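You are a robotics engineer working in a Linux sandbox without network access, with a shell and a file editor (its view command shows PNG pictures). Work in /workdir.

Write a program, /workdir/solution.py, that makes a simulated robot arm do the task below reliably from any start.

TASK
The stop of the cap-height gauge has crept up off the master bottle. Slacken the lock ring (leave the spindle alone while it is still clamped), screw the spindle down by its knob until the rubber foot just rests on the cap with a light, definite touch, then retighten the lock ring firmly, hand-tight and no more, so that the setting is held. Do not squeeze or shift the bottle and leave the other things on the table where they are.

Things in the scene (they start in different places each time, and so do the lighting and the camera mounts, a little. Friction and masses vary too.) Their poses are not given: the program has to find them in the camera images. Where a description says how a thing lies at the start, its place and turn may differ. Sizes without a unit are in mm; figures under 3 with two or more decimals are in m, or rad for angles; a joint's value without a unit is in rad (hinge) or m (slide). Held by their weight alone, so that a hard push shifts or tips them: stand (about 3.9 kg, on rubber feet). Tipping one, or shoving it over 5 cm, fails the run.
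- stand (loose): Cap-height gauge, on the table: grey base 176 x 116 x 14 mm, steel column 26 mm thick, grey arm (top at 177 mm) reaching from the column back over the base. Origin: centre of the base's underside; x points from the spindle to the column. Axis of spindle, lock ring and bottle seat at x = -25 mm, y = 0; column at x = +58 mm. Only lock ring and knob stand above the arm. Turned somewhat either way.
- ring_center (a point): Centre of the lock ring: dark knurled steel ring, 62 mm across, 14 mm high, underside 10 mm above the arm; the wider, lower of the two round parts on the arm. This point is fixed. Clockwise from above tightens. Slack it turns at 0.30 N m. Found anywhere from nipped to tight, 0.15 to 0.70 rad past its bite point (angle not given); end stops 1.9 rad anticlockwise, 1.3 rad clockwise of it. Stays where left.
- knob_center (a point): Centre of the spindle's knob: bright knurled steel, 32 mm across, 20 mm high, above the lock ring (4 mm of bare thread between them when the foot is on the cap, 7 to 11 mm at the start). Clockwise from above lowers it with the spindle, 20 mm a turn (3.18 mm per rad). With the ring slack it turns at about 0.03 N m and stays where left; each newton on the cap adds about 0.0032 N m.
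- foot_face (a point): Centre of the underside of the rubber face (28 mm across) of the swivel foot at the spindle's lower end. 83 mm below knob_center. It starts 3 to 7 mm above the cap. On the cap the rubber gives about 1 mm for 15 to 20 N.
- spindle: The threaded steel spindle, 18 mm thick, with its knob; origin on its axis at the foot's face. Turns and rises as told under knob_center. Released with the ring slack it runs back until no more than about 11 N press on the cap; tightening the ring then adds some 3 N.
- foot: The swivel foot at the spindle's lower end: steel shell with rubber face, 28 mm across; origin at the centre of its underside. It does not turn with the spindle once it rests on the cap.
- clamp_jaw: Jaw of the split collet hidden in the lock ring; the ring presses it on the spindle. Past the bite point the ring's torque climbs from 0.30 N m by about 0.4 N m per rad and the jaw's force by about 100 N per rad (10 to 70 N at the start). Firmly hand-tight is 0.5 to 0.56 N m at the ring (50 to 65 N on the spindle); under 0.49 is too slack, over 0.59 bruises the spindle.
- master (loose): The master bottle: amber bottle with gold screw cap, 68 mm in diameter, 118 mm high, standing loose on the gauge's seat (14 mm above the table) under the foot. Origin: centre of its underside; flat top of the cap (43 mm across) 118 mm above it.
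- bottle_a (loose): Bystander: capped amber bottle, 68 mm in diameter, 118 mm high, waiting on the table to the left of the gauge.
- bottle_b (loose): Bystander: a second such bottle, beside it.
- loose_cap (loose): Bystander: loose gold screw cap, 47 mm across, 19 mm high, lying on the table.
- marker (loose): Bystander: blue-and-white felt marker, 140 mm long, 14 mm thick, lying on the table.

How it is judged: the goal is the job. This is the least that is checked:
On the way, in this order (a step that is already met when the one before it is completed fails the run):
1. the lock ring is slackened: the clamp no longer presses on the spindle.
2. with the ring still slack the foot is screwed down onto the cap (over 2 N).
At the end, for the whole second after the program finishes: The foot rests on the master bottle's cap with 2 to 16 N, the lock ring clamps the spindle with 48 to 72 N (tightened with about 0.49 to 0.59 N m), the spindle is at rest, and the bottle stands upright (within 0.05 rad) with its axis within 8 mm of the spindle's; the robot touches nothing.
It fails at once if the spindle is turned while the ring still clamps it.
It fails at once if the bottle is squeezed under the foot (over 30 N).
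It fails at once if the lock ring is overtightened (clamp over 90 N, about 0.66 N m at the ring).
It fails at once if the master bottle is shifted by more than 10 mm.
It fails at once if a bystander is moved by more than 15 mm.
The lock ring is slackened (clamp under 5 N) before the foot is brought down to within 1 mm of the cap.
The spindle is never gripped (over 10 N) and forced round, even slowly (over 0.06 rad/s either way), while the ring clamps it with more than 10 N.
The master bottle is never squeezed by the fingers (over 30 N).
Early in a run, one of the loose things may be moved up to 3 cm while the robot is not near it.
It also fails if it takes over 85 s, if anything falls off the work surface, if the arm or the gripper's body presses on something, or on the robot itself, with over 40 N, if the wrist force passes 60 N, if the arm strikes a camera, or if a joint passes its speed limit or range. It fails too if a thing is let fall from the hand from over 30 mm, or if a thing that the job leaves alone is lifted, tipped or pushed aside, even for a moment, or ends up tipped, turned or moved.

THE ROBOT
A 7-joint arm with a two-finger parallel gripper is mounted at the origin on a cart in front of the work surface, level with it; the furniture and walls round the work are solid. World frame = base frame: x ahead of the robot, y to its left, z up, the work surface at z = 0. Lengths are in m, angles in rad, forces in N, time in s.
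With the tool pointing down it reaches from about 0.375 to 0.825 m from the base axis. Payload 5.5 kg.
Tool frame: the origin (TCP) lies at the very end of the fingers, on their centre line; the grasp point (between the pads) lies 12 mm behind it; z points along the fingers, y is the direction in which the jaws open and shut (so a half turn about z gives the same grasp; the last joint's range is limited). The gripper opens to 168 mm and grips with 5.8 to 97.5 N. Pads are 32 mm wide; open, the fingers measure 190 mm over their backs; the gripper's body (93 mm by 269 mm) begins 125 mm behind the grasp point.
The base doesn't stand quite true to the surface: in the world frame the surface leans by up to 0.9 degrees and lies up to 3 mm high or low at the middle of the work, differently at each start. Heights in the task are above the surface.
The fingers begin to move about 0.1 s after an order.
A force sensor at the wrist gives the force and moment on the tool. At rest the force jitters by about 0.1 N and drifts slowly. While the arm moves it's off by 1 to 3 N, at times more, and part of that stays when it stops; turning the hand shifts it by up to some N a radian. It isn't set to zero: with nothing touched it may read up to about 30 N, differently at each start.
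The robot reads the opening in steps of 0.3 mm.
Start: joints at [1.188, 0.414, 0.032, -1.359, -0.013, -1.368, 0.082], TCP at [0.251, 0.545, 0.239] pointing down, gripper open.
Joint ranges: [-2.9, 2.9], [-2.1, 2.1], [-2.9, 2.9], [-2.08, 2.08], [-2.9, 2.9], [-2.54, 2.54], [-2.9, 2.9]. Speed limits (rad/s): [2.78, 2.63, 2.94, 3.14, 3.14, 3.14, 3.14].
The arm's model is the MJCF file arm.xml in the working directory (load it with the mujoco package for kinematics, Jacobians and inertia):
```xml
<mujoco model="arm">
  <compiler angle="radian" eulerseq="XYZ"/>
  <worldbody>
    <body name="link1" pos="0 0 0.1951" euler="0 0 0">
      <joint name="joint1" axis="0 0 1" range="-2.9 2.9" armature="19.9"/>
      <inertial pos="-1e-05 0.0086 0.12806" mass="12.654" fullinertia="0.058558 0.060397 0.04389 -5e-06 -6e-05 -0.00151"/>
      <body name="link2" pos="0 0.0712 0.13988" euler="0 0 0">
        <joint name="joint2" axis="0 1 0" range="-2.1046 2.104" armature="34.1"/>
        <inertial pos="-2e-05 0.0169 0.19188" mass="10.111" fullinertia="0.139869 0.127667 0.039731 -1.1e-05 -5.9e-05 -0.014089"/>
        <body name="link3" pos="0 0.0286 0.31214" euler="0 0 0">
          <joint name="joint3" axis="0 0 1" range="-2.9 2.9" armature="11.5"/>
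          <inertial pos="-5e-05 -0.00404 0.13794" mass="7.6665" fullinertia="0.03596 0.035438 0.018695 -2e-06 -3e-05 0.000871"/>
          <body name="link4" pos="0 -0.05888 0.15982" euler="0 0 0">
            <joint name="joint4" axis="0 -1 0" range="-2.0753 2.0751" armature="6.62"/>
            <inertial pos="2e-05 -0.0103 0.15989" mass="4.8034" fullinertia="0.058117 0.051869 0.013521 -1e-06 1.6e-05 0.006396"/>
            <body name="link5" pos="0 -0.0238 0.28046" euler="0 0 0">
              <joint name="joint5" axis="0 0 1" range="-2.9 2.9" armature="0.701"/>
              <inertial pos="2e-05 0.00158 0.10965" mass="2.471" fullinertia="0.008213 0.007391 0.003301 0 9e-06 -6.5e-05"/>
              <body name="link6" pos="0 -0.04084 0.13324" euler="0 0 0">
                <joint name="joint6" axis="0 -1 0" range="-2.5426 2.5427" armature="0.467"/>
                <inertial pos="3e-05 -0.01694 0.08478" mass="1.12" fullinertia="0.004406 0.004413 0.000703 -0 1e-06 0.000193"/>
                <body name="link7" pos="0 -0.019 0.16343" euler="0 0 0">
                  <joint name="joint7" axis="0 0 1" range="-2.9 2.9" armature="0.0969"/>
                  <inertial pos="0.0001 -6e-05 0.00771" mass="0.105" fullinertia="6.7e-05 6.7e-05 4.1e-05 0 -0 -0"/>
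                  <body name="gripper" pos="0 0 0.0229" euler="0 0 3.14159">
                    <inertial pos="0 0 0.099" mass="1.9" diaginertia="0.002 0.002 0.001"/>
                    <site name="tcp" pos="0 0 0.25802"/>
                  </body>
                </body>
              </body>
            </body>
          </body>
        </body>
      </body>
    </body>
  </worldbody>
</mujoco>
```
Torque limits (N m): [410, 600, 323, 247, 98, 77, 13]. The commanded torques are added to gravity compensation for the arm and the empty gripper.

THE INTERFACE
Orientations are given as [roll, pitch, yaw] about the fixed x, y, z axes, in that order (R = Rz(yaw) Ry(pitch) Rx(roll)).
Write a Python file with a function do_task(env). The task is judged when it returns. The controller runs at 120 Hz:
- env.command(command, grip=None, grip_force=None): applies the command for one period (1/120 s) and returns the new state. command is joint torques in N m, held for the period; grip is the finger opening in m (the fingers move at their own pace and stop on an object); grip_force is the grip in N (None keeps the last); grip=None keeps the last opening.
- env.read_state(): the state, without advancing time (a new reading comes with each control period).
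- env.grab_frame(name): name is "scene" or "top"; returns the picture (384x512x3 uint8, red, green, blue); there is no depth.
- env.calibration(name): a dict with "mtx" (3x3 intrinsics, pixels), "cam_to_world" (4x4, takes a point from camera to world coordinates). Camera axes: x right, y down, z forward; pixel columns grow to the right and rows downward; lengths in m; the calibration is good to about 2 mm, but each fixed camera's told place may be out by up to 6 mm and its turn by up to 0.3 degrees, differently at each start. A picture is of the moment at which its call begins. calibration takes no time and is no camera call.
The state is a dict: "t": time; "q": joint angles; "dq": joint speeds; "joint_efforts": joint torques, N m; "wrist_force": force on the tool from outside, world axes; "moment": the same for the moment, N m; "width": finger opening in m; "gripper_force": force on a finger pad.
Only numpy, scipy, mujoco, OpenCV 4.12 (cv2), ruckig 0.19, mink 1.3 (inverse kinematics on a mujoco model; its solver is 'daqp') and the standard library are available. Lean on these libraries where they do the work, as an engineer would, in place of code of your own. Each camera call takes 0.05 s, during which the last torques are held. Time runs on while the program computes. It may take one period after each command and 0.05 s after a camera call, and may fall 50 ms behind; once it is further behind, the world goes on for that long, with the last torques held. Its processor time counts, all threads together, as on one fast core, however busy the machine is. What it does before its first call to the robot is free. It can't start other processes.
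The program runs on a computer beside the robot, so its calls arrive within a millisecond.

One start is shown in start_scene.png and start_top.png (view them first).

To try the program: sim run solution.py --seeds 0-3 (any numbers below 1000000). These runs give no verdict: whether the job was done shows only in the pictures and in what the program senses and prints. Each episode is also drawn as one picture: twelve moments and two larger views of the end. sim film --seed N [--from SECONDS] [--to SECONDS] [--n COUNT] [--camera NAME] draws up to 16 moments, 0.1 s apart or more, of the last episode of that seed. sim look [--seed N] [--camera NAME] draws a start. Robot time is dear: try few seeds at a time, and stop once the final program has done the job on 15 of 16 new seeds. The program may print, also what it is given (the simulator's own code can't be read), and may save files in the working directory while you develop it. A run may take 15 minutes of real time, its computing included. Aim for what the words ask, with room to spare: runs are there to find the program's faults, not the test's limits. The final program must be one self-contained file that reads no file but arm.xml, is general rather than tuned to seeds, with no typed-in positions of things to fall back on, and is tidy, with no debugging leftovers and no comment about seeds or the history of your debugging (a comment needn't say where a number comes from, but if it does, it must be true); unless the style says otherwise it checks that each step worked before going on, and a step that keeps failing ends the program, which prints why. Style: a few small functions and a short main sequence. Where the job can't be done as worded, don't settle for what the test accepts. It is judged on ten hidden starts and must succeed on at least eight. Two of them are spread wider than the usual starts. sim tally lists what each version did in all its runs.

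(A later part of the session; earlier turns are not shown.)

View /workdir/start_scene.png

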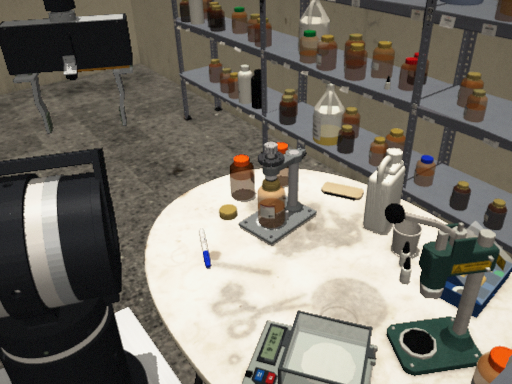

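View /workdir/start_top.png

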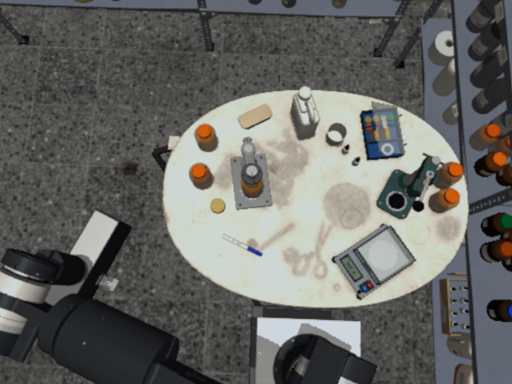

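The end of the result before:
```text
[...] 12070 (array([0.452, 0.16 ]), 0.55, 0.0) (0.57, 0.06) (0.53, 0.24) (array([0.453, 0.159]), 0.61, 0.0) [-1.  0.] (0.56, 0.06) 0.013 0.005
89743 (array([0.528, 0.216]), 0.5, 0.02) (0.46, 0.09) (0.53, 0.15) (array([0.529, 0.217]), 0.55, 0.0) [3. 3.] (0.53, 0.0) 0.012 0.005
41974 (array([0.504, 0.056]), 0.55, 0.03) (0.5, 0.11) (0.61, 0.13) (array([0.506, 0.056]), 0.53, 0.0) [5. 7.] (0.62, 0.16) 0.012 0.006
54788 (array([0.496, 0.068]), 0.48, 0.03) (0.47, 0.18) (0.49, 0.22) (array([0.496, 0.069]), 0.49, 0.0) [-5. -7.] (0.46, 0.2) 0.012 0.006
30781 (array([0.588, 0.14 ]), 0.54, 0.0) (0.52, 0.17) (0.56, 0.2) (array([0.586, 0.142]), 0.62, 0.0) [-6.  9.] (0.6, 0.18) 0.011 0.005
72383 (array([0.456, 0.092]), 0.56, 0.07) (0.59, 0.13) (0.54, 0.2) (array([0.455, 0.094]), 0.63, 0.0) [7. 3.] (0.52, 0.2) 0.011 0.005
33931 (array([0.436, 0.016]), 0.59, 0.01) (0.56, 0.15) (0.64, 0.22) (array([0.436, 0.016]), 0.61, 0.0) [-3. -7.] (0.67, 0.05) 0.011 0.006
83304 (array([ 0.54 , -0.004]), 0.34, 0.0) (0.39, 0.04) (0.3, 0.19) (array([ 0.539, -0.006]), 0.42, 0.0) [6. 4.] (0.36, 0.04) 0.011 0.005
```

```bash
cd /workdir; cat > dev/base.py <<'E'
import cv2, mink, mujoco, numpy as np, ruckig
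DT = 1 / 120
E
sed -n '2,$p' dev/vis.py >> dev/base.py; cat >> dev/base.py <<'E'

def best_cell(score, corner, step):
    _, value, _, cell = cv2.minMaxLoc(score)
    return corner + step * np.array(cell)

def find_gauge(env):
    corner=np.array([.3,-.5])
    S=[gauge_score(env,n,corner,(138,250),.004) for n in('top','scene')]
    c=best_cell(np.sqrt(S[0]*cv2.dilate(S[1],np.ones((15,15)))),corner,.004)-.06
    return best_cell(gauge_score(env,'top',c,(120,120),.001),c,.001)

class Arm:
    def __init__(self, env):
        self.env = env
        self.model = mujoco.MjModel.from_xml_path("arm.xml")
        self.data = mujoco.MjData(self.model)
        self.state = env.read_state()
        self.ik = mink.Configuration(self.model, np.array(self.state["q"]))
        self.reach = mink.FrameTask("tcp", "site", 1.0, 1.0)
        self.posture = mink.PostureTask(self.model, [0, 0, 0.02, 0, 0, 0, 0], gain=0.01)
        self.posture.set_target(np.zeros(7))
        tool = self.ik.get_transform_frame_to_world("tcp", "site")
        self.target = np.append(tool.translation(), tool.rotation().compute_yaw_radians())
        self.speed = np.zeros(7)
        self.integral = np.zeros(7)
        self.opening, self.squeeze = None, None
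        self.solve()

    def solve(self):
        down = mink.SO3.from_rpy_radians(np.pi, 0, self.target[3])
        self.reach.set_target(mink.SE3.from_rotation_and_translation(down, self.target[:3]))
        speed = mink.solve_ik(self.ik, [self.reach, self.posture], DT, "daqp", damping=1e-6)
        self.ik.integrate_inplace(speed, DT)
        return speed

    def step(self):
        error = self.ik.q - self.state["q"]
        speed = self.solve()
        self.data.qpos[:] = self.state["q"]
        mujoco.mj_forward(self.model, self.data)
        M = np.zeros((7, 7))
        mujoco.mj_fullM(self.model, self.data, M)
        w = 30
        self.integral += 4 * DT * M @ (w * w * error)
        torque = M @ ((speed - self.speed) / DT + w * w * error + 1.6 * w * (speed - self.state["dq"])) + self.integral
        self.speed = speed
        self.state = self.env.command(torque, self.opening, self.squeeze)

    def wait(self, s):
        for _ in range(round(s / DT)): self.step()

    def move(self, goal, speed=0.3, spin=1.2):
        plan = ruckig.InputParameter(4)
        plan.current_position, plan.target_position = self.target, goal
        limits = np.array([speed, speed, speed, spin])
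        plan.max_velocity, plan.max_acceleration, plan.max_jerk = limits, 3 * limits, 15 * limits
        path = ruckig.Trajectory(4)
        ruckig.Ruckig(4).calculate(plan, path)
        for t in np.arange(DT, path.duration + DT, DT):
            self.target = np.array(path.at_time(min(t, path.duration))[0])
            self.step()
E
cat > dev/logtail.py <<'E'

import pickle as _p, sys as _s
_L=[];_st=Arm.step;_do=do_task
def _step(self,*a,**k):
    r=_st(self,*a,**k);s=self.state;f=_s._getframe(1);n=[]
    while f and f.f_code.co_name!='do_task': n.append(f.f_code.co_name);f=f.f_back
    _L.append(dict(s,target=self.target.copy(),tcp=self.data.site_xpos[0].copy(),qr=self.ik.q,I=self.integral.copy(),ph='/'.join(n[::-1]),load=np.array(getattr(self,'load',np.zeros(6)))))
    return r
Arm.step=_step
def do_task(env):
    try: _do(env)
    finally:
        k=int(abs(env.calibration("top")["cam_to_world"][0][3])*1e7)%100000
        print("log",k)
        _p.dump({n:np.array([l[n] for l in _L]) for n in _L[0]},open(f"/workdir/dev/l_{k}.pkl","wb"))
E
cat dev/base.py - dev/logtail.py > dev/t1.py <<'E'
def do_task(env):
    a=Arm(env);xy=find_gauge(env);print(xy,a.target)
    a.move([*a.target[:2],.29,a.target[3]]);a.move([*xy,.29,0]);a.wait(2)
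    a.move([*xy,.29,1.2],spin=.5);a.wait(1);a.move([*xy,.29,-1.2],spin=.4);a.wait(1);a.move([*xy,.29,0]);a.wait(1)
    a.move([xy[0]+.005,xy[1],.29,0],speed=.003);a.move([xy[0]+.005,xy[1]+.005,.29,0],speed=.003);a.move([*xy,.28,0],speed=.005)
    a.opening=.08;a.wait(1.5)
    for i in range(120): a.opening-=.015*DT;a.step()
    a.wait(1)
E
sim run dev/t1.py --seeds 0
cat > dev/pl.py <<'E'
import pickle,sys,numpy as np,matplotlib;matplotlib.use('Agg');import matplotlib.pyplot as P
L=pickle.load(open(f'dev/l_{sys.argv[1]}.pkl','rb'));t=L['t'];m=(t>float(sys.argv[2]))&(t<float(sys.argv[3])) if len(sys.argv)>2 else t>0
L={k:v[m] for k,v in L.items()};t=L['t']
f,A=P.subplots(8,1,figsize=(17,16),sharex=True)
for a,(n,v) in zip(A,[('tcp err mm',(L['tcp']-np.roll(L['target'],1,0)).clip(-.002,.002)*1e3),('tgt mm, yaw*10',((L['target']-np.median(L['target'],0))*[1e3,1e3,1e3,10]).clip(-25,25)),('F',L['wrist_force']-L['wrist_force'][0]),('Mxy',(L['moment']-L['moment'][0])[:,:2]),('Mz,j7',np.c_[L['moment'][:,2]-L['moment'][0,2],L['joint_efforts'][:,6]][:,::-1]),('I',L['I']),('w',L['width']*1e3),('gf',L['gripper_force'])]):
    a.plot(t,v,lw=.8);a.set_ylabel(n);a.grid()
P.tight_layout();P.savefig('dev/p.png',dpi=90)
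E
python3 dev/pl.py 47874
```

View /workdir/dev/p.png

```text
seed 0: ran (30.47 s)
  peaks (forces smoothed over 0.04 s; joint_speed as a share of its limit): {'wrist_N': 2.61, 'joint_speed': 0.38}
  printed:
    [0.555 0.159] [0.25093167 0.54472387 0.23800695 1.13906961]
    log 47874
seed 0 drawn, picture: /workdir/pics/film_13_0.png
1 run
Traceback (most recent call last):
  File "/workdir/dev/pl.py", line 1, in <module>
    import pickle,sys,numpy as np,matplotlib;matplotlib.use('Agg');import matplotlib.pyplot as P
    ^^^^^^^^^^^^^^^^^^^^^^^^^^^^^^^^^^^^^^^^
ModuleNotFoundError: No module named 'matplotlib'
```

```text
The path /workdir/dev/p.png does not exist. Please provide a valid path.
```

```bash
cd /workdir; cat > dev/plot.py <<'E'
import numpy as np,cv2
C=[(0,0,220),(0,160,0),(220,0,0),(0,0,0),(200,0,200),(0,150,200),(150,150,0),(120,120,120)]
def panel(name,series,W=1600,H=190):
    im=np.full((H,W,3),255,np.uint8)
    X=np.concatenate([s[0] for s in series]);Y=np.concatenate([s[1] for s in series])
    x0,x1,y0,y1=X.min(),X.max()+1e-9,Y.min()-1e-6,Y.max()+1e-6
    fx=lambda x:60+(x-x0)/(x1-x0)*(W-70);fy=lambda y:H-16-(y-y0)/(y1-y0)*(H-24)
    def ticks(a,b,n):
        s=10**np.floor(np.log10((b-a)/n));s*=min(k for k in(1,2,5,10) if (b-a)/(s*k)<=n);return np.arange(np.ceil(a/s),b/s)*s
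    for x in ticks(x0,x1,W//60):cv2.line(im,(int(fx(x)),0),(int(fx(x)),H-14),(225,)*3);cv2.putText(im,f'{x:.4g}',(int(fx(x))-8,H-3),0,.4,(0,0,0))
    for y in ticks(y0,y1,H//22):cv2.line(im,(55,int(fy(y))),(W,int(fy(y))),(225,)*3);cv2.putText(im,f'{y:.4g}',(2,int(fy(y))+4),0,.4,(0,0,0))
    for i,(x,y) in enumerate(series):cv2.polylines(im,[np.c_[fx(x),fy(y)].astype(np.int32)],False,C[i%8])
    cv2.putText(im,name,(70,16),0,.55,(0,0,0));return im
E
cat > dev/pl.py <<'E'
import pickle,sys
from plot import *
L=pickle.load(open(f'dev/l_{sys.argv[1]}.pkl','rb'));t=L['t'];L['e']=(L['tcp']-np.roll(L['target'],1,0)[:,:3]).clip(-.002,.002)*1e3
m=(t>float(sys.argv[2]))&(t<float(sys.argv[3])) if len(sys.argv)>2 else t>0
L={k:v[m] for k,v in L.items()};t=L['t']
P=[('tcp err mm',L['e']),('tgt mm, yaw*10',((L['target']-np.median(L['target'],0))*[1e3,1e3,1e3,10]).clip(-20,20)),('F',L['wrist_force']-np.median(L['wrist_force'],0)),('Mxy',(L['moment']-np.median(L['moment'],0))[:,:2]),('Mz',L['moment'][:,2]-L['moment'][0,2]),('j7',L['joint_efforts'][:,6]),('I',L['I']),('w,gf',np.c_[L['width']*1e3,L['gripper_force']])]
cv2.imwrite('dev/p.png',np.vstack([panel(n,[(t,c) for c in v.reshape(len(t),-1).T]) for n,v in P]))
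E
python3 dev/pl.py 47874
```

View /workdir/dev/p.png

View /workdir/pics/film_13_0.png

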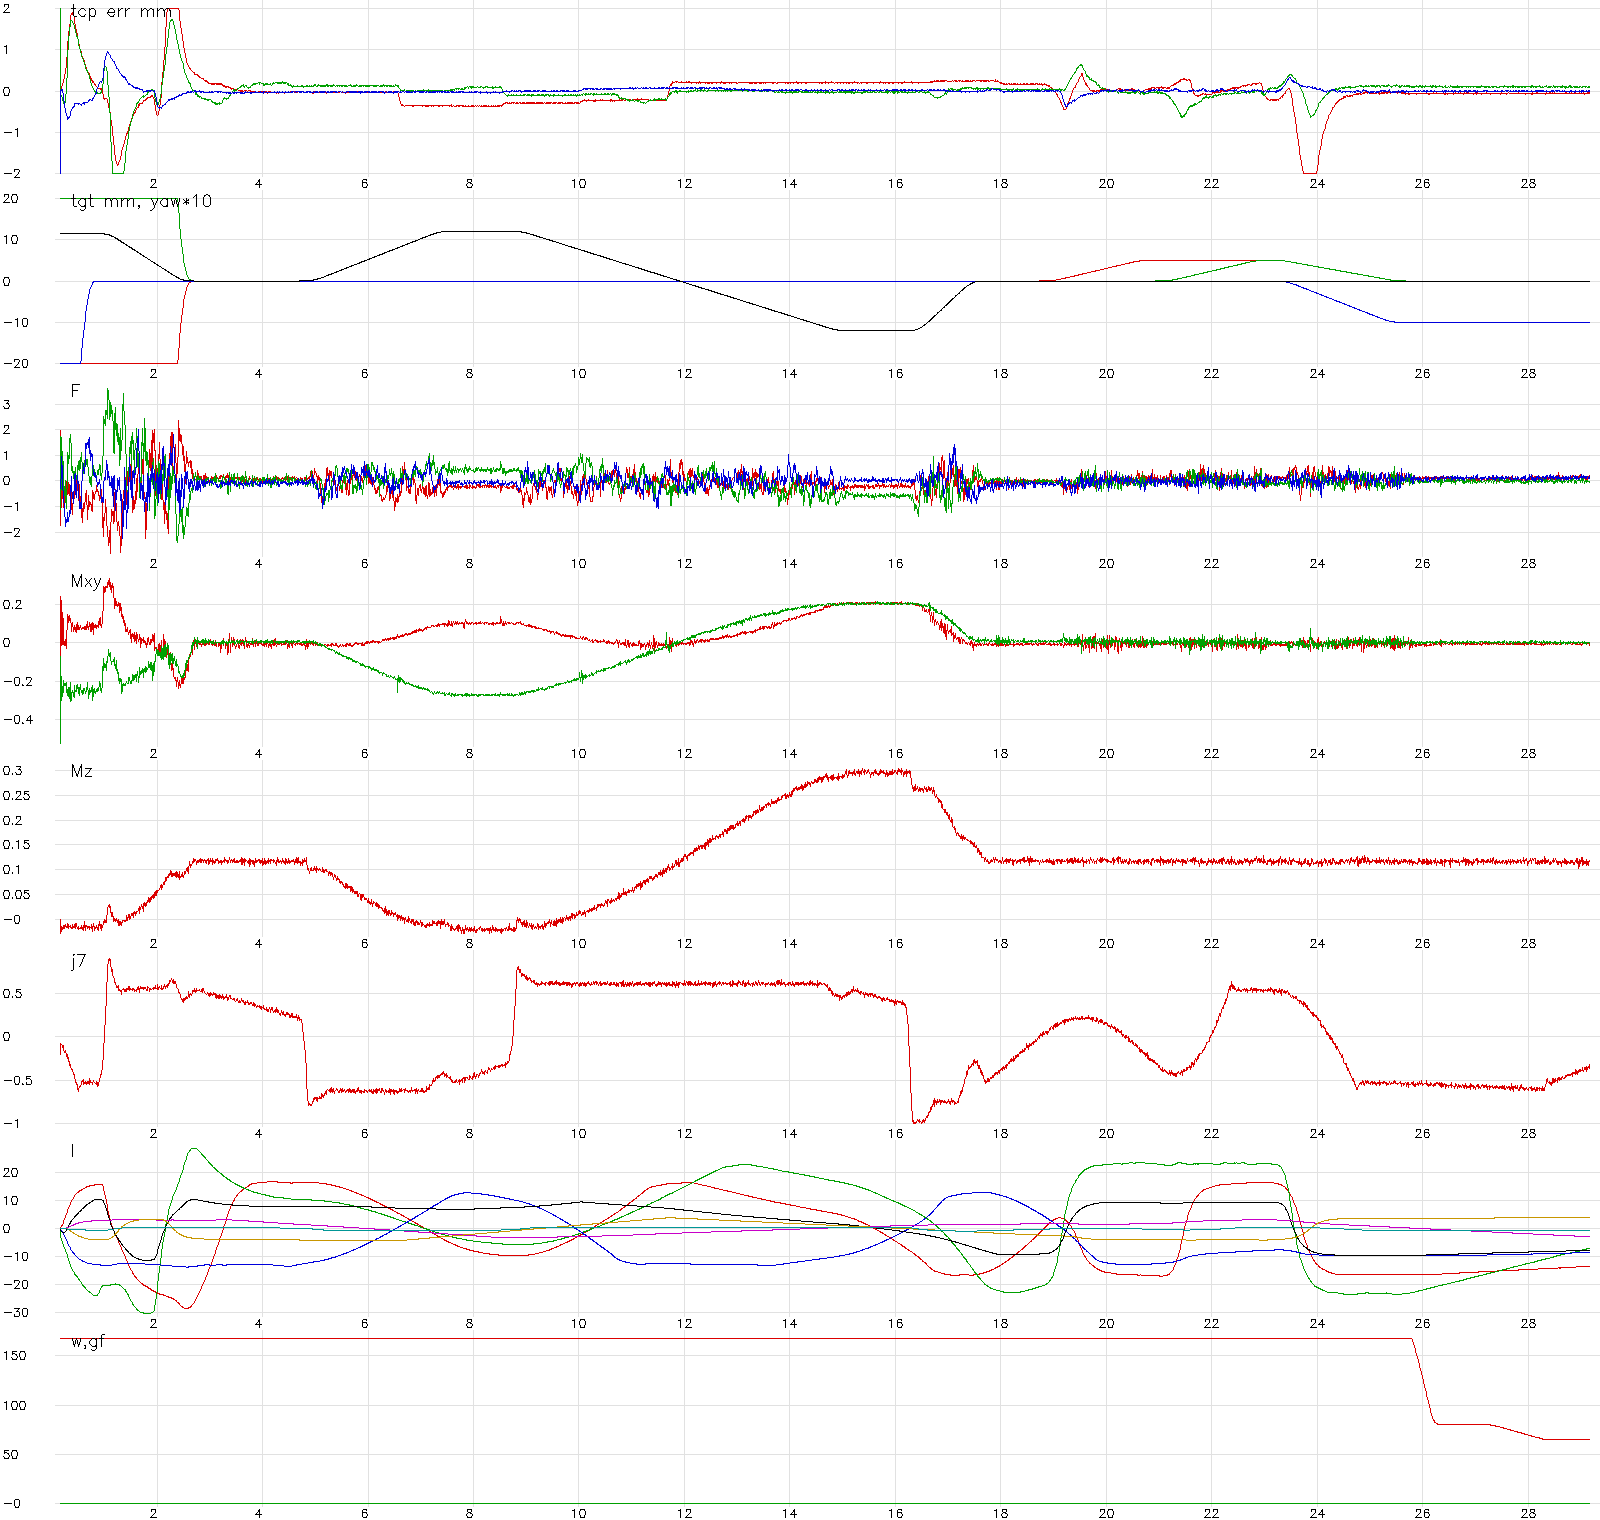

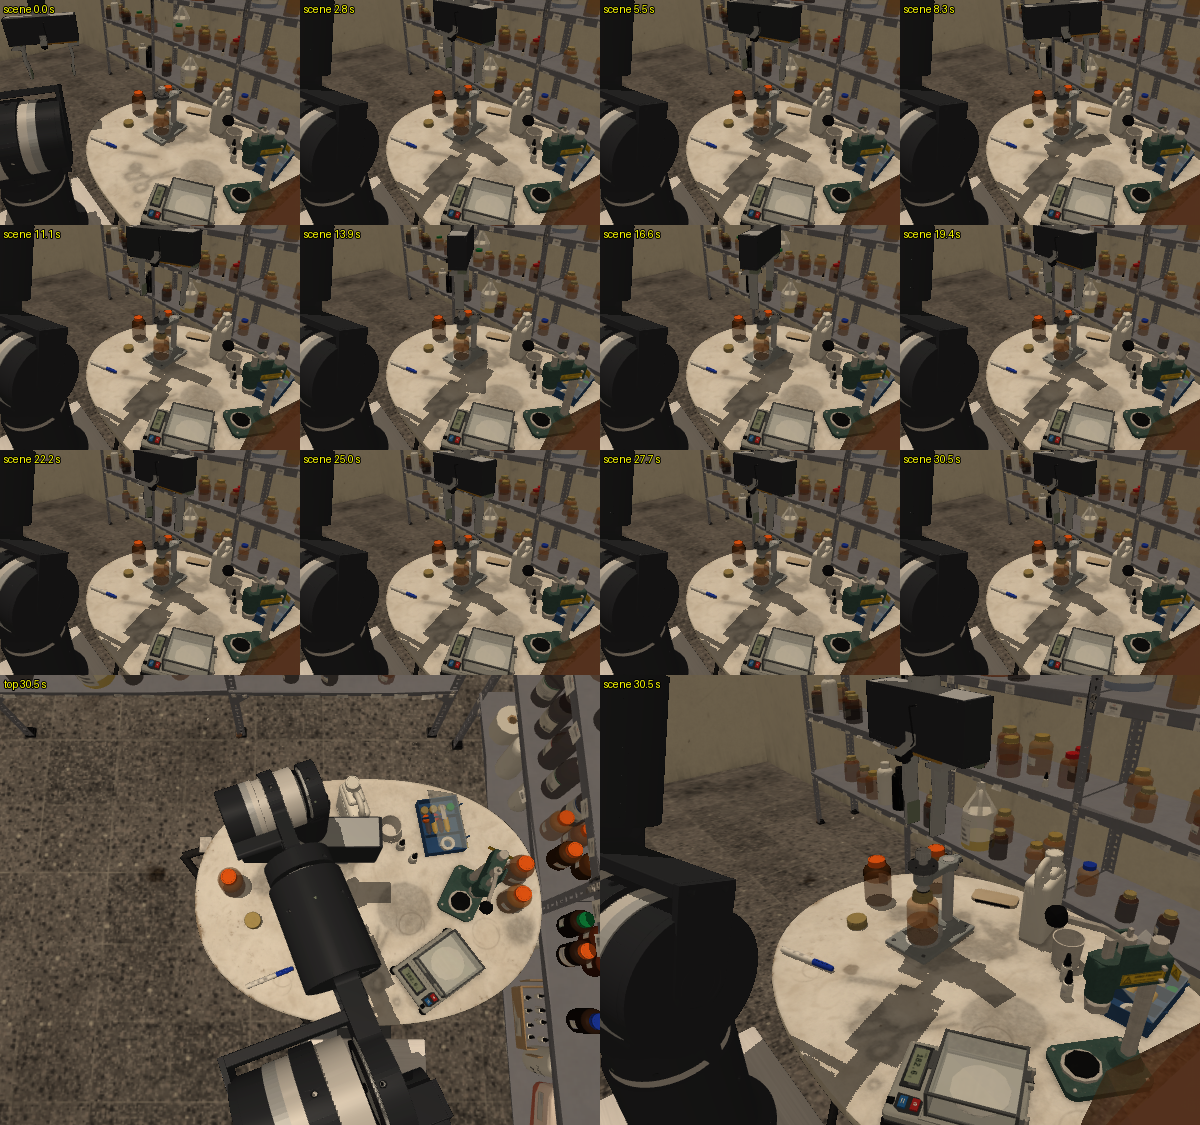

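```bash
cd /workdir; cat > dev/a1.py <<'E'
import pickle
from plot import *
np.set_printoptions(precision=4,suppress=True,linewidth=150)
L=pickle.load(open('dev/l_47874.pkl','rb'));t=L['t'];y=L['target'][:,3];M=L['moment'][:,2]
m=(t>9.4)&(t<14.5)
for name,B in(('trig',lambda y:np.c_[y*0+1,np.cos(y),np.sin(y)]),('p3',lambda y:np.vander(y,4)),('p5',lambda y:np.vander(y,6)),('p7',lambda y:np.vander(y,8))):
    c=np.linalg.lstsq(B(y[m]),M[m],rcond=None)[0];r=M-B(y)@c
    print(name,r[m].std(),np.array([r[(t>a)&(t<a+.5)].mean() for a in (3.5,5.5,6,6.5,10,11,12,13,14,18,22,28)]))
m=t>27;print(L['q'][m].std(0)*1e3,L['dq'][m].std(0),L['q'][-1])
m=(t>1)&(t<2.6)
fd=np.gradient(L['q'],axis=0)*120
print([np.abs(np.roll(fd,k,0)-L['dq'])[m].mean() for k in range(-1,4)])
print(np.unique(np.diff(t).round(4),return_counts=True))
for a in(20.3,22.6,25): print(L['I'][np.searchsorted(t,a)])
E
python3 dev/a1.py
python3 - <<'E'
s=open('/workdir/dev/base.py').read()
s=s.replace("""        w = 30
        self.integral += 4 * DT * M @ (w * w * error)
""","""        w = 50
        self.integral += 4 * DT * M @ (w * w * (error - np.clip(error, -5e-5, 5e-5)))
""").replace("1.6 * w","1.3 * w").replace("+ self.integral\n","+ self.integral\n        torque += np.array([14, 19, 11, 8, 2.6, 3.2, 0.5]) * np.tanh(speed / 0.002)\n")
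open('/workdir/dev/base.py','w').write(s)
E
cat dev/base.py - dev/logtail.py > dev/t1.py <<'E'
def zero(a):
    F=[]
    for i in range(24): a.step();F.append(a.state['wrist_force'])
    return np.mean(F,0)
def feel(a,start):
    a.opening=start;a.wait(.4);F0=zero(a);yaw=a.target[3];u=np.array([-np.sin(yaw),np.cos(yaw),0])
    while a.opening>.055:
        a.opening-=.008*DT;a.step();f=(a.state['wrist_force']-F0)@u
        if abs(f)>.8 or a.state['gripper_force']>1:break
    w=a.state['width'];print(a.state['t'],w,a.opening,f,a.state['gripper_force'])
    a.opening=w+.01;a.wait(.3)
    a.move(a.target+np.append(u,0)*np.sign(f)*(w-.062)/2,speed=.02);print(a.target)
def do_task(env):
    a=Arm(env);xy=find_gauge(env);print(xy,a.target);a.opening=.11;a.squeeze=5.8
    a.move([*a.target[:2],.29,a.target[3]]);a.move([*xy,.29,0]);a.move([*xy,.189,0],speed=.08)
    feel(a,.09);a.opening=.1;a.wait(.3);a.move([*a.target[:3],1.57]);feel(a,.09);feel(a,.068);a.move([*a.target[:3],0]);feel(a,.068)
    a.opening=.064;a.wait(.5);a.opening=.05;a.wait(1);a.squeeze=30;a.wait(1)
    a.move(a.target+[0,.0005,0,0],speed=.001);a.wait(.5);a.move(a.target-[0,.0005,0,0],speed=.001);a.wait(.5)
    a.move([*a.target[:3],1.1],spin=.3);a.wait(.5);a.opening=.09;a.wait(1)
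E
sim run dev/t1.py --seeds 0; python3 dev/pl.py 47874
```

View /workdir/dev/p.png

```text
trig 0.0036021299208976176 [-0.0003 -0.0001 -0.0001 -0.     -0.0003  0.0004  0.0006  0.0003  0.0001  0.0008 -0.0007 -0.0008]
p3 0.00360277368028336 [-0.0005  0.      0.0001 -0.0003 -0.0001  0.0005  0.0005  0.0002  0.0002  0.0007 -0.0008 -0.0009]
p5 0.0035999419900103547 [-0.0003  0.0001 -0.0001 -0.0002 -0.0003  0.0006  0.0005  0.0001  0.0003  0.0008 -0.0007 -0.0007]
p7 0.0035999263077778126 [-0.0003  0.0001 -0.0001 -0.0002 -0.0003  0.0006  0.0005  0.0001  0.0003  0.0008 -0.0007 -0.0008]
[0.0125 0.0118 0.0124 0.0123 0.0118 0.0119 0.3478] [0.0012 0.0014 0.0013 0.0014 0.0012 0.0013 0.0021] [ 0.3531  0.358  -0.     -1.3404  0.0003 -1.4432  0.3524]
[np.float64(0.0044323086210976284), np.float64(0.0015011213305019336), np.float64(0.004369018668213118), np.float64(0.008100335752392326), np.float64(0.011790109152895908)]
(array([0.0083, 0.0084]), array([2321, 1161]))
[-16.2474  23.1578 -12.655    9.3823   1.6981  -3.7511   0.1237]
[16.3797 23.598  -8.0921  9.4298  3.1887 -3.7465  0.4405]
[-16.2427 -23.0656  -9.421   -9.5146   1.0296   3.7556  -0.4725]
seed 0: ran (34.26 s)
  peaks (forces smoothed over 0.04 s; joint_speed as a share of its limit): {'wrist_N': 7.12, 'joint_speed': 0.38}
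  printed:
    [0.555 0.159] [0.25093167 0.54472387 0.23800695 1.13906961]
    8.325 0.0654 0.06419999999999747 0.8548437463796734 0.4760042019188404
    [5.55000000e-01 1.60700000e-01 1.89000000e-01 1.04083409e-16]
    14.9 0.06736199999999999 0.06626666666666434 1.145726372636852 0.45838795602321625
    [0.552319   0.16070213 0.189      1.57      ]
    17.3583 0.06213 0.060866666666666146 1.1588096256485512 0.48023633658885956
    [0.552254   0.16070219 0.189      1.57      ]
    21.1833 0.06213 0.060866666666666146 0.9031837534979239 0.4305537694017403
    [5.52254001e-01 1.60767187e-01 1.89000000e-01 1.73472348e-17]
    log 47874
seed 0 drawn, picture: /workdir/pics/film_14_0.png
1 run
```

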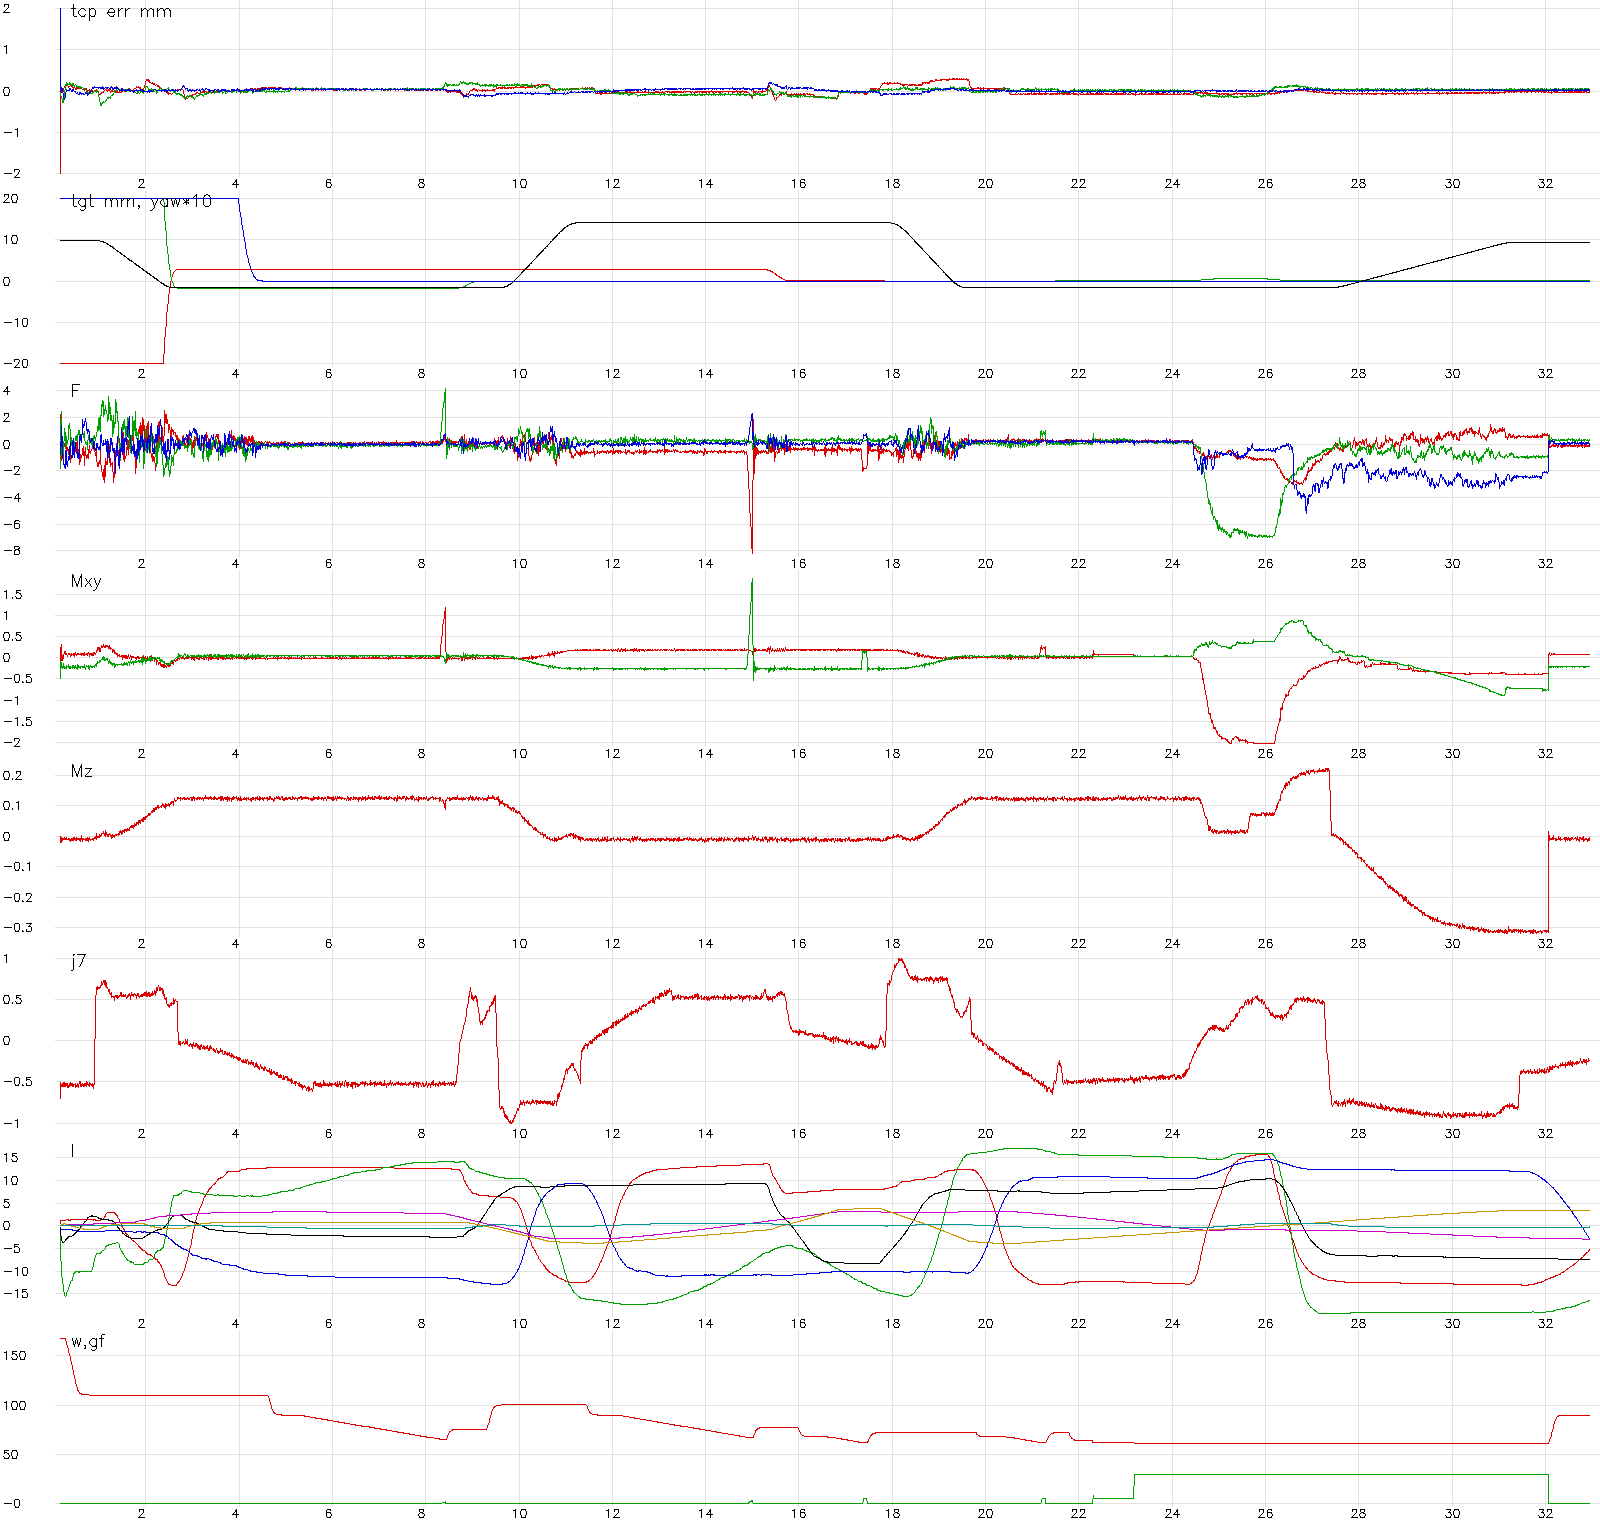

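```bash
cd /workdir; cat > solution.py <<'E'
"""Reset the cap-height gauge: slacken the ring, screw the foot onto the cap, retighten.

The cameras find the spindle roughly, touch finds it exactly, and the wrist
torque tells when each turn is done. Units: m, rad, N, N m, s.
"""
import cv2
import mink
import mujoco
import numpy as np
import ruckig

DT = 1 / 120
BANDWIDTH = 50
JOINT_FRICTION = np.array([14, 19, 11, 8, 2.6, 3.2, 0.5])
YIELD_RATE = 0.0004                 # m/s that the gripping hand gives way per newton

RING_WIDTH, RING_TOP = 0.062, 0.201
KNOB_WIDTH, KNOB_TOP = 0.032, 0.230
LEAD = 0.020 / (2 * np.pi)          # spindle travel per rad, and torque per newton on the cap
SLACK_TORQUE, TIGHT_TORQUE = 0.30, 0.53
TOUCH_FORCE = 5.0                   # force on the cap at which the knob is stopped

TRAVEL_HEIGHT = 0.29
RING_GRASP, KNOB_GRASP = -0.016, 0.012      # fingertip heights from the ring's top
RING_GRIP, KNOB_GRIP, LIGHT_GRIP = 30.0, 9.0, 5.8
YAW_MIN, YAW_MAX = -1.2, np.pi / 2


class StepFailed(Exception):
    """A step did not have the effect it should."""


def require(condition, reason):
    if not condition:
        raise StepFailed(reason)


# ---------------------------------------------------------------- arm

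def harmonics(yaw):
    return np.array([1.0, np.cos(yaw), np.sin(yaw)])


class Arm:
    """Servos the downward-pointing hand to `target` = [x, y, z, yaw]."""

    def __init__(self, env):
        self.env = env
        self.model = mujoco.MjModel.from_xml_path("arm.xml")
        self.data = mujoco.MjData(self.model)
        self.reach = mink.FrameTask("tcp", "site", 1.0, 1.0)
        self.posture = mink.PostureTask(self.model, [0, 0, 0.02, 0, 0, 0, 0], gain=0.01)
        self.posture.set_target(np.zeros(7))
        self.state = env.read_state()
        self.ik = mink.Configuration(self.model, np.array(self.state["q"]))
        tool = self.ik.get_transform_frame_to_world("tcp", "site")
        self.target = np.append(tool.translation(), tool.rotation().compute_yaw_radians())
        self.speed, self.integral = np.zeros(7), np.zeros(7)
        self.opening, self.squeeze = self.state["width"], LIGHT_GRIP
        self.offset = np.zeros((3, 4))
        self.solve_ik()

    @property
    def load(self):
        """[Fx, Fy, Fz, Mz] on the hand, less the sensor's yaw-dependent offset."""
        reading = np.append(self.state["wrist_force"], self.state["moment"][2])
        return reading - harmonics(self.target[3]) @ self.offset

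    def solve_ik(self):
        down = mink.SO3.from_rpy_radians(np.pi, 0, self.target[3])
        self.reach.set_target(mink.SE3.from_rotation_and_translation(down, self.target[:3]))
        speed = mink.solve_ik(self.ik, [self.reach, self.posture], DT, "daqp", damping=1e-6)
        self.ik.integrate_inplace(speed, DT)
        return speed

    def step(self):
        """One period of computed-torque control with friction feedforward."""
        error = self.ik.q - self.state["q"]
        speed = self.solve_ik()
        self.data.qpos[:] = self.state["q"]
        mujoco.mj_forward(self.model, self.data)
        inertia = np.zeros((7, 7))
        mujoco.mj_fullM(self.model, self.data, inertia)
        self.integral += 4 * DT * BANDWIDTH**2 * inertia @ (error - np.clip(error, -5e-5, 5e-5))
        feedback = BANDWIDTH**2 * error + 1.3 * BANDWIDTH * (speed - self.state["dq"])
        torque = inertia @ ((speed - self.speed) / DT + feedback)
        torque += self.integral + JOINT_FRICTION * np.tanh(speed / 0.002)
        self.speed = speed
        self.state = self.env.command(torque, self.opening, self.squeeze)

    def hold(self, seconds):
        """Stand still; return the mean load."""
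        loads = []
        for _ in range(round(seconds / DT)):
            self.step()
            loads.append(self.load)
        return np.mean(loads, axis=0)

    def move(self, xy=None, z=None, yaw=None):
        """Move smoothly; coordinates that are not given stay as they are."""
        goal = self.target.copy()
        for index, value in ((slice(2), xy), (2, z), (3, yaw)):
            if value is not None:
                goal[index] = value
        plan, path = ruckig.InputParameter(4), ruckig.Trajectory(4)
        plan.current_position, plan.target_position = self.target, goal
        limit = np.array([0.3, 0.3, 0.2, 1.8])
        plan.max_velocity, plan.max_acceleration, plan.max_jerk = limit, 3 * limit, 20 * limit
        ruckig.Ruckig(4).calculate(plan, path)
        for t in np.arange(DT, path.duration + DT, DT):
            self.target = np.array(path.at_time(min(t, path.duration))[0])
            self.step()

    def comply(self, rate=0.0, lead=0.0):
        """One period of screw motion about the vertical, giving way to forces."""
        force = self.load[:3]
        require(np.linalg.norm(force) < 20, "the hand is forcing the gauge")
        self.target += DT * np.append(YIELD_RATE * force + [0, 0, lead * rate], rate)
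        self.step()

    def set_jaws(self, opening):
        self.opening = opening
        self.hold(0.3 + abs(opening - self.state["width"]) / 0.18)
        self.squeeze = LIGHT_GRIP

    def tare(self):
        self.hold(0.1)
        self.offset[0] += self.hold(0.3)

    def calibrate(self):
        """Fit the wrist sensor's offset over the working range of yaw, touching nothing."""
        yaws, loads = np.linspace(YAW_MAX, YAW_MIN, 5), []
        for yaw in yaws:
            self.move(yaw=yaw)
            self.hold(0.1)
            loads.append(self.hold(0.4))
        self.offset += np.linalg.lstsq([harmonics(yaw) for yaw in yaws], loads, rcond=None)[0]


# ---------------------------------------------------------------- sight

def gauge_score(env, camera, corner, cells, step):
    """Rate each cell of a level grid for a bright knob in a dark ring over an amber bottle."""
    calibration = env.calibration(camera)
    pose = np.asarray(calibration["cam_to_world"])
    project = np.asarray(calibration["mtx"]) @ np.linalg.inv(pose)[:3]
    red, _, blue = cv2.split(np.log(env.grab_frame(camera).astype(np.float32) + 20))
    dx, dy = pose[:2, 3] - corner - step * np.array(cells) / 2

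    def arc(image, radius, z, spread, count):
        """Image values along the camera-facing arc of a circle about every cell."""
        views = []
        for angle in np.arctan2(dy, dx) + np.linspace(-spread, spread, count):
            x, y = corner + radius * np.array([np.cos(angle), np.sin(angle)])
            warp = project @ [[step, 0, x], [0, step, y], [0, 0, z], [0, 0, 1]]
            flags = cv2.INTER_LINEAR | cv2.WARP_INVERSE_MAP
            views.append(cv2.warpPerspective(image, warp, cells, flags=flags))
        return np.array(views)

    knob = arc(np.minimum(red, blue), 0.011, KNOB_TOP, 2.75, 8)
    ring = arc(np.maximum(red, blue), 0.026, RING_TOP, 2.1, 11)
    amber = arc(red - blue, 0.033, 0.085, 0.9, 5).min(0)
    contrast = knob.mean(0) - ring.mean(0) - knob.std(0) - ring.std(0)
    return np.maximum(contrast, 0) * np.clip(amber / 0.25, 0, 1)


def sight_axis(env, camera, near):
    """The spindle's xy as one camera sees it, within 5 cm of `near`."""
    corner = near - 0.05
    cell = cv2.minMaxLoc(gauge_score(env, camera, corner, (100, 100), 0.001))[3]
    return corner + 0.001 * np.array(cell)


def find_gauge(arm):
    """Search all the reach ahead of the robot for the place where both cameras see the gauge."""
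    corner, cells, step = np.array([0.25, -0.6]), (150, 300), 0.004
    for _ in range(3):
        arm.hold(0.2)
        top, scene = (gauge_score(arm.env, name, corner, cells, step) for name in ("top", "scene"))
        _, score, _, cell = cv2.minMaxLoc(np.sqrt(top * cv2.dilate(scene, np.ones((15, 15)))))
        if score > 0.13:
            return sight_axis(arm.env, "top", corner + step * np.array(cell))
    raise StepFailed("the cameras do not show the gauge")


def straddle_ring(arm):
    """Lower the open jaws round the ring; go back and look again if it has moved meanwhile."""
    lookout, previous = arm.target[:2].copy(), np.full(2, np.inf)
    arm.move(z=TRAVEL_HEIGHT)
    for _ in range(3):
        axis = find_gauge(arm)
        before = sight_axis(arm.env, "scene", axis)
        arm.move(xy=axis, yaw=YAW_MAX)
        arm.move(z=RING_TOP - 0.012)
        arm.hold(0.1)
        after = sight_axis(arm.env, "scene", axis)
        if min(np.linalg.norm(after - before), np.linalg.norm(axis - previous)) < 0.005:
            return
        previous = axis
        arm.move(z=TRAVEL_HEIGHT)
        arm.move(xy=lookout)
    raise StepFailed("the gauge keeps moving")


# ---------------------------------------------------------------- touch

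def centre_jaws(arm, clearance):
    """Close slowly until a finger meets the ring, then centre on it; return the correction."""
    across = np.array([-np.sin(arm.target[3]), np.cos(arm.target[3])])
    wide = RING_WIDTH + 2 * clearance
    arm.set_jaws(wide)
    arm.tare()
    push = 0.0
    while not (arm.state["gripper_force"] > 0.2 and abs(push) > 0.5):
        if arm.state["gripper_force"] > 3:
            break
        require(arm.opening > RING_WIDTH - 0.008, "the fingers do not meet the lock ring")
        arm.opening -= 0.008 * DT
        arm.step()
        push += 0.5 * (arm.load[:2] @ across - push)
    gap = max(arm.state["width"] - RING_WIDTH, 0) / 2
    arm.opening = wide
    arm.move(xy=arm.target[:2] + np.sign(push) * gap * across)
    arm.set_jaws(wide)
    return gap


def centre_on_ring(arm):
    """Centre the hand from two sides in turn until no correction is left."""
    for attempt, clearance in enumerate((0.018, 0.018, 0.005, 0.005, 0.005)):
        arm.move(yaw=YAW_MAX - attempt % 2 * np.pi / 2)
        if centre_jaws(arm, clearance) < 0.001 and attempt >= 2:
            return
    raise StepFailed("the hand does not centre on the lock ring")


def feel_ring_top(arm):
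    """Lower the fingertips onto the ring, either side of the knob; return its height."""
    arm.move(z=RING_TOP + 0.010)
    arm.set_jaws(KNOB_WIDTH + 0.012)
    arm.tare()
    while arm.load[2] < 2.5:
        require(arm.target[2] > RING_TOP - 0.010, "the fingertips do not meet the ring's top")
        arm.target[2] -= 0.004 * DT
        arm.step()
    top = arm.target[2]
    arm.move(z=top + KNOB_GRASP)
    arm.set_jaws(RING_WIDTH + 0.012)
    return top


# ---------------------------------------------------------------- turning

def grasp(arm, z, yaw, width, force):
    """Take hold of the round part of this width, which the hand is already centred on."""
    arm.move(z=z, yaw=yaw)
    arm.set_jaws(width + 0.005)
    arm.tare()
    while arm.opening > width - 0.003:
        arm.opening -= 0.008 * DT
        arm.comply()
    arm.opening, arm.squeeze = width - 0.010, force
    for _ in range(round(0.5 / DT)):
        arm.comply()
    held = abs(arm.state["width"] - width) < 0.003 and arm.state["gripper_force"] > force / 2
    require(held, f"no hold on the {width * 1000:.0f} mm part")


def release(arm):
    arm.set_jaws(max(RING_WIDTH + 0.012, arm.state["width"]))


def turn(arm, rate, angle, done=lambda torques: False, lead=0.0):
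    """Turn the held part by `angle`, or until `done`; return the torque met in each period.

    On a screw an axial push drives it too, so that is counted as torque.
    """
    torques, start = [], arm.target[3]
    while abs(arm.target[3] - start) < angle and not (len(torques) > 24 and done(torques)):
        arm.comply(rate * min(1, (len(torques) + 1) / 12), lead)
        torques.append(-np.sign(rate) * (arm.load[3] + lead * arm.load[2]))
    for share in np.linspace(1, 0, 8):
        arm.comply(rate * share, lead)
    return torques


def latest(torques):
    return np.mean(torques[-12:])


def slacken_ring(arm, top):
    """Turn the ring anticlockwise until its torque has levelled off at the slack value."""
    for angle in (1.05, 0.5):
        grasp(arm, top + RING_GRASP, -0.5, RING_WIDTH, RING_GRIP)
        torques = turn(arm, 0.35, angle)
        release(arm)
        earlier, last = np.mean(torques[-80:-40]), np.mean(torques[-40:])
        if abs(last - earlier) < 0.015 and abs(last - SLACK_TORQUE) < 0.06:
            print(f"ring slack, turning at {last:.3f} N m")
            return
    raise StepFailed(f"the lock ring does not come slack ({last:.2f} N m)")


def cap_force(torques):
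    """Force on the cap, from the knob's torque above its recent free-running level."""
    if len(torques) < 240:
        return 0.0
    return (latest(torques) - np.median(torques[-240:-100])) / LEAD


def lower_foot(arm, top):
    """Screw the knob clockwise until the foot presses lightly on the cap."""
    def touching(torques):
        require(latest(torques) < 0.1, "the spindle does not turn freely")
        return cap_force(torques) > TOUCH_FORCE

    grasp(arm, top + KNOB_GRASP, YAW_MAX, KNOB_WIDTH, KNOB_GRIP)
    torques = turn(arm, -0.2, YAW_MAX - YAW_MIN, touching, LEAD)
    release(arm)
    require(touching(torques), "the foot does not reach the cap")
    travel = LEAD * (YAW_MAX - arm.target[3])
    require(travel > 0.0025, "the spindle meets resistance above the cap")
    print(f"foot lowered {travel * 1000:.1f} mm, stopped at {cap_force(torques):.1f} N")


def tighten_ring(arm, top):
    """Turn the ring clockwise until it is hand-tight."""
    def tight(torques):
        return latest(torques) > TIGHT_TORQUE - 0.005

    grasp(arm, top + RING_GRASP, 1.0, RING_WIDTH, RING_GRIP)
    torques = turn(arm, -0.25, 1.0 - YAW_MIN, tight)
    release(arm)
    require(tight(torques), f"the lock ring does not tighten ({latest(torques):.2f} N m)")
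    print(f"ring tightened to {latest(torques):.3f} N m")


def do_task(env):
    arm = Arm(env)
    try:
        straddle_ring(arm)
        centre_on_ring(arm)
        top = feel_ring_top(arm)
        arm.calibrate()
        slacken_ring(arm, top)
        lower_foot(arm, top)
        tighten_ring(arm, top)
    except StepFailed as failure:
        print(f"stopped: {failure}")
        release(arm)
    arm.move(z=TRAVEL_HEIGHT)
    arm.hold(0.3)
E
cat solution.py dev/logtail.py > dev/t2.py; sim run dev/t2.py --seeds 0-1; python3 dev/pl.py 19763
```

View /workdir/dev/p.png

```text
seed 0: ran (66.03 s)
  peaks (forces smoothed over 0.04 s; joint_speed as a share of its limit): {'wrist_N': 3.55, 'joint_speed': 0.57}
  printed:
    ring slack, turning at 0.308 N m
    foot lowered 4.8 mm, stopped at 5.1 N
    ring tightened to 0.526 N m
    log 47874
seed 1: ran (66.36 s, 0.05 s of it while the program computed)
  peaks (forces smoothed over 0.04 s; joint_speed as a share of its limit): {'wrist_N': 5.69, 'joint_speed': 0.57}
  printed:
    ring slack, turning at 0.316 N m
    foot lowered 4.7 mm, stopped at 5.0 N
    ring tightened to 0.526 N m
    log 19763
seed 0 drawn, picture: /workdir/pics/film_16_0.png
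seed 1 drawn, picture: /workdir/pics/film_16_1.png
2 run
```

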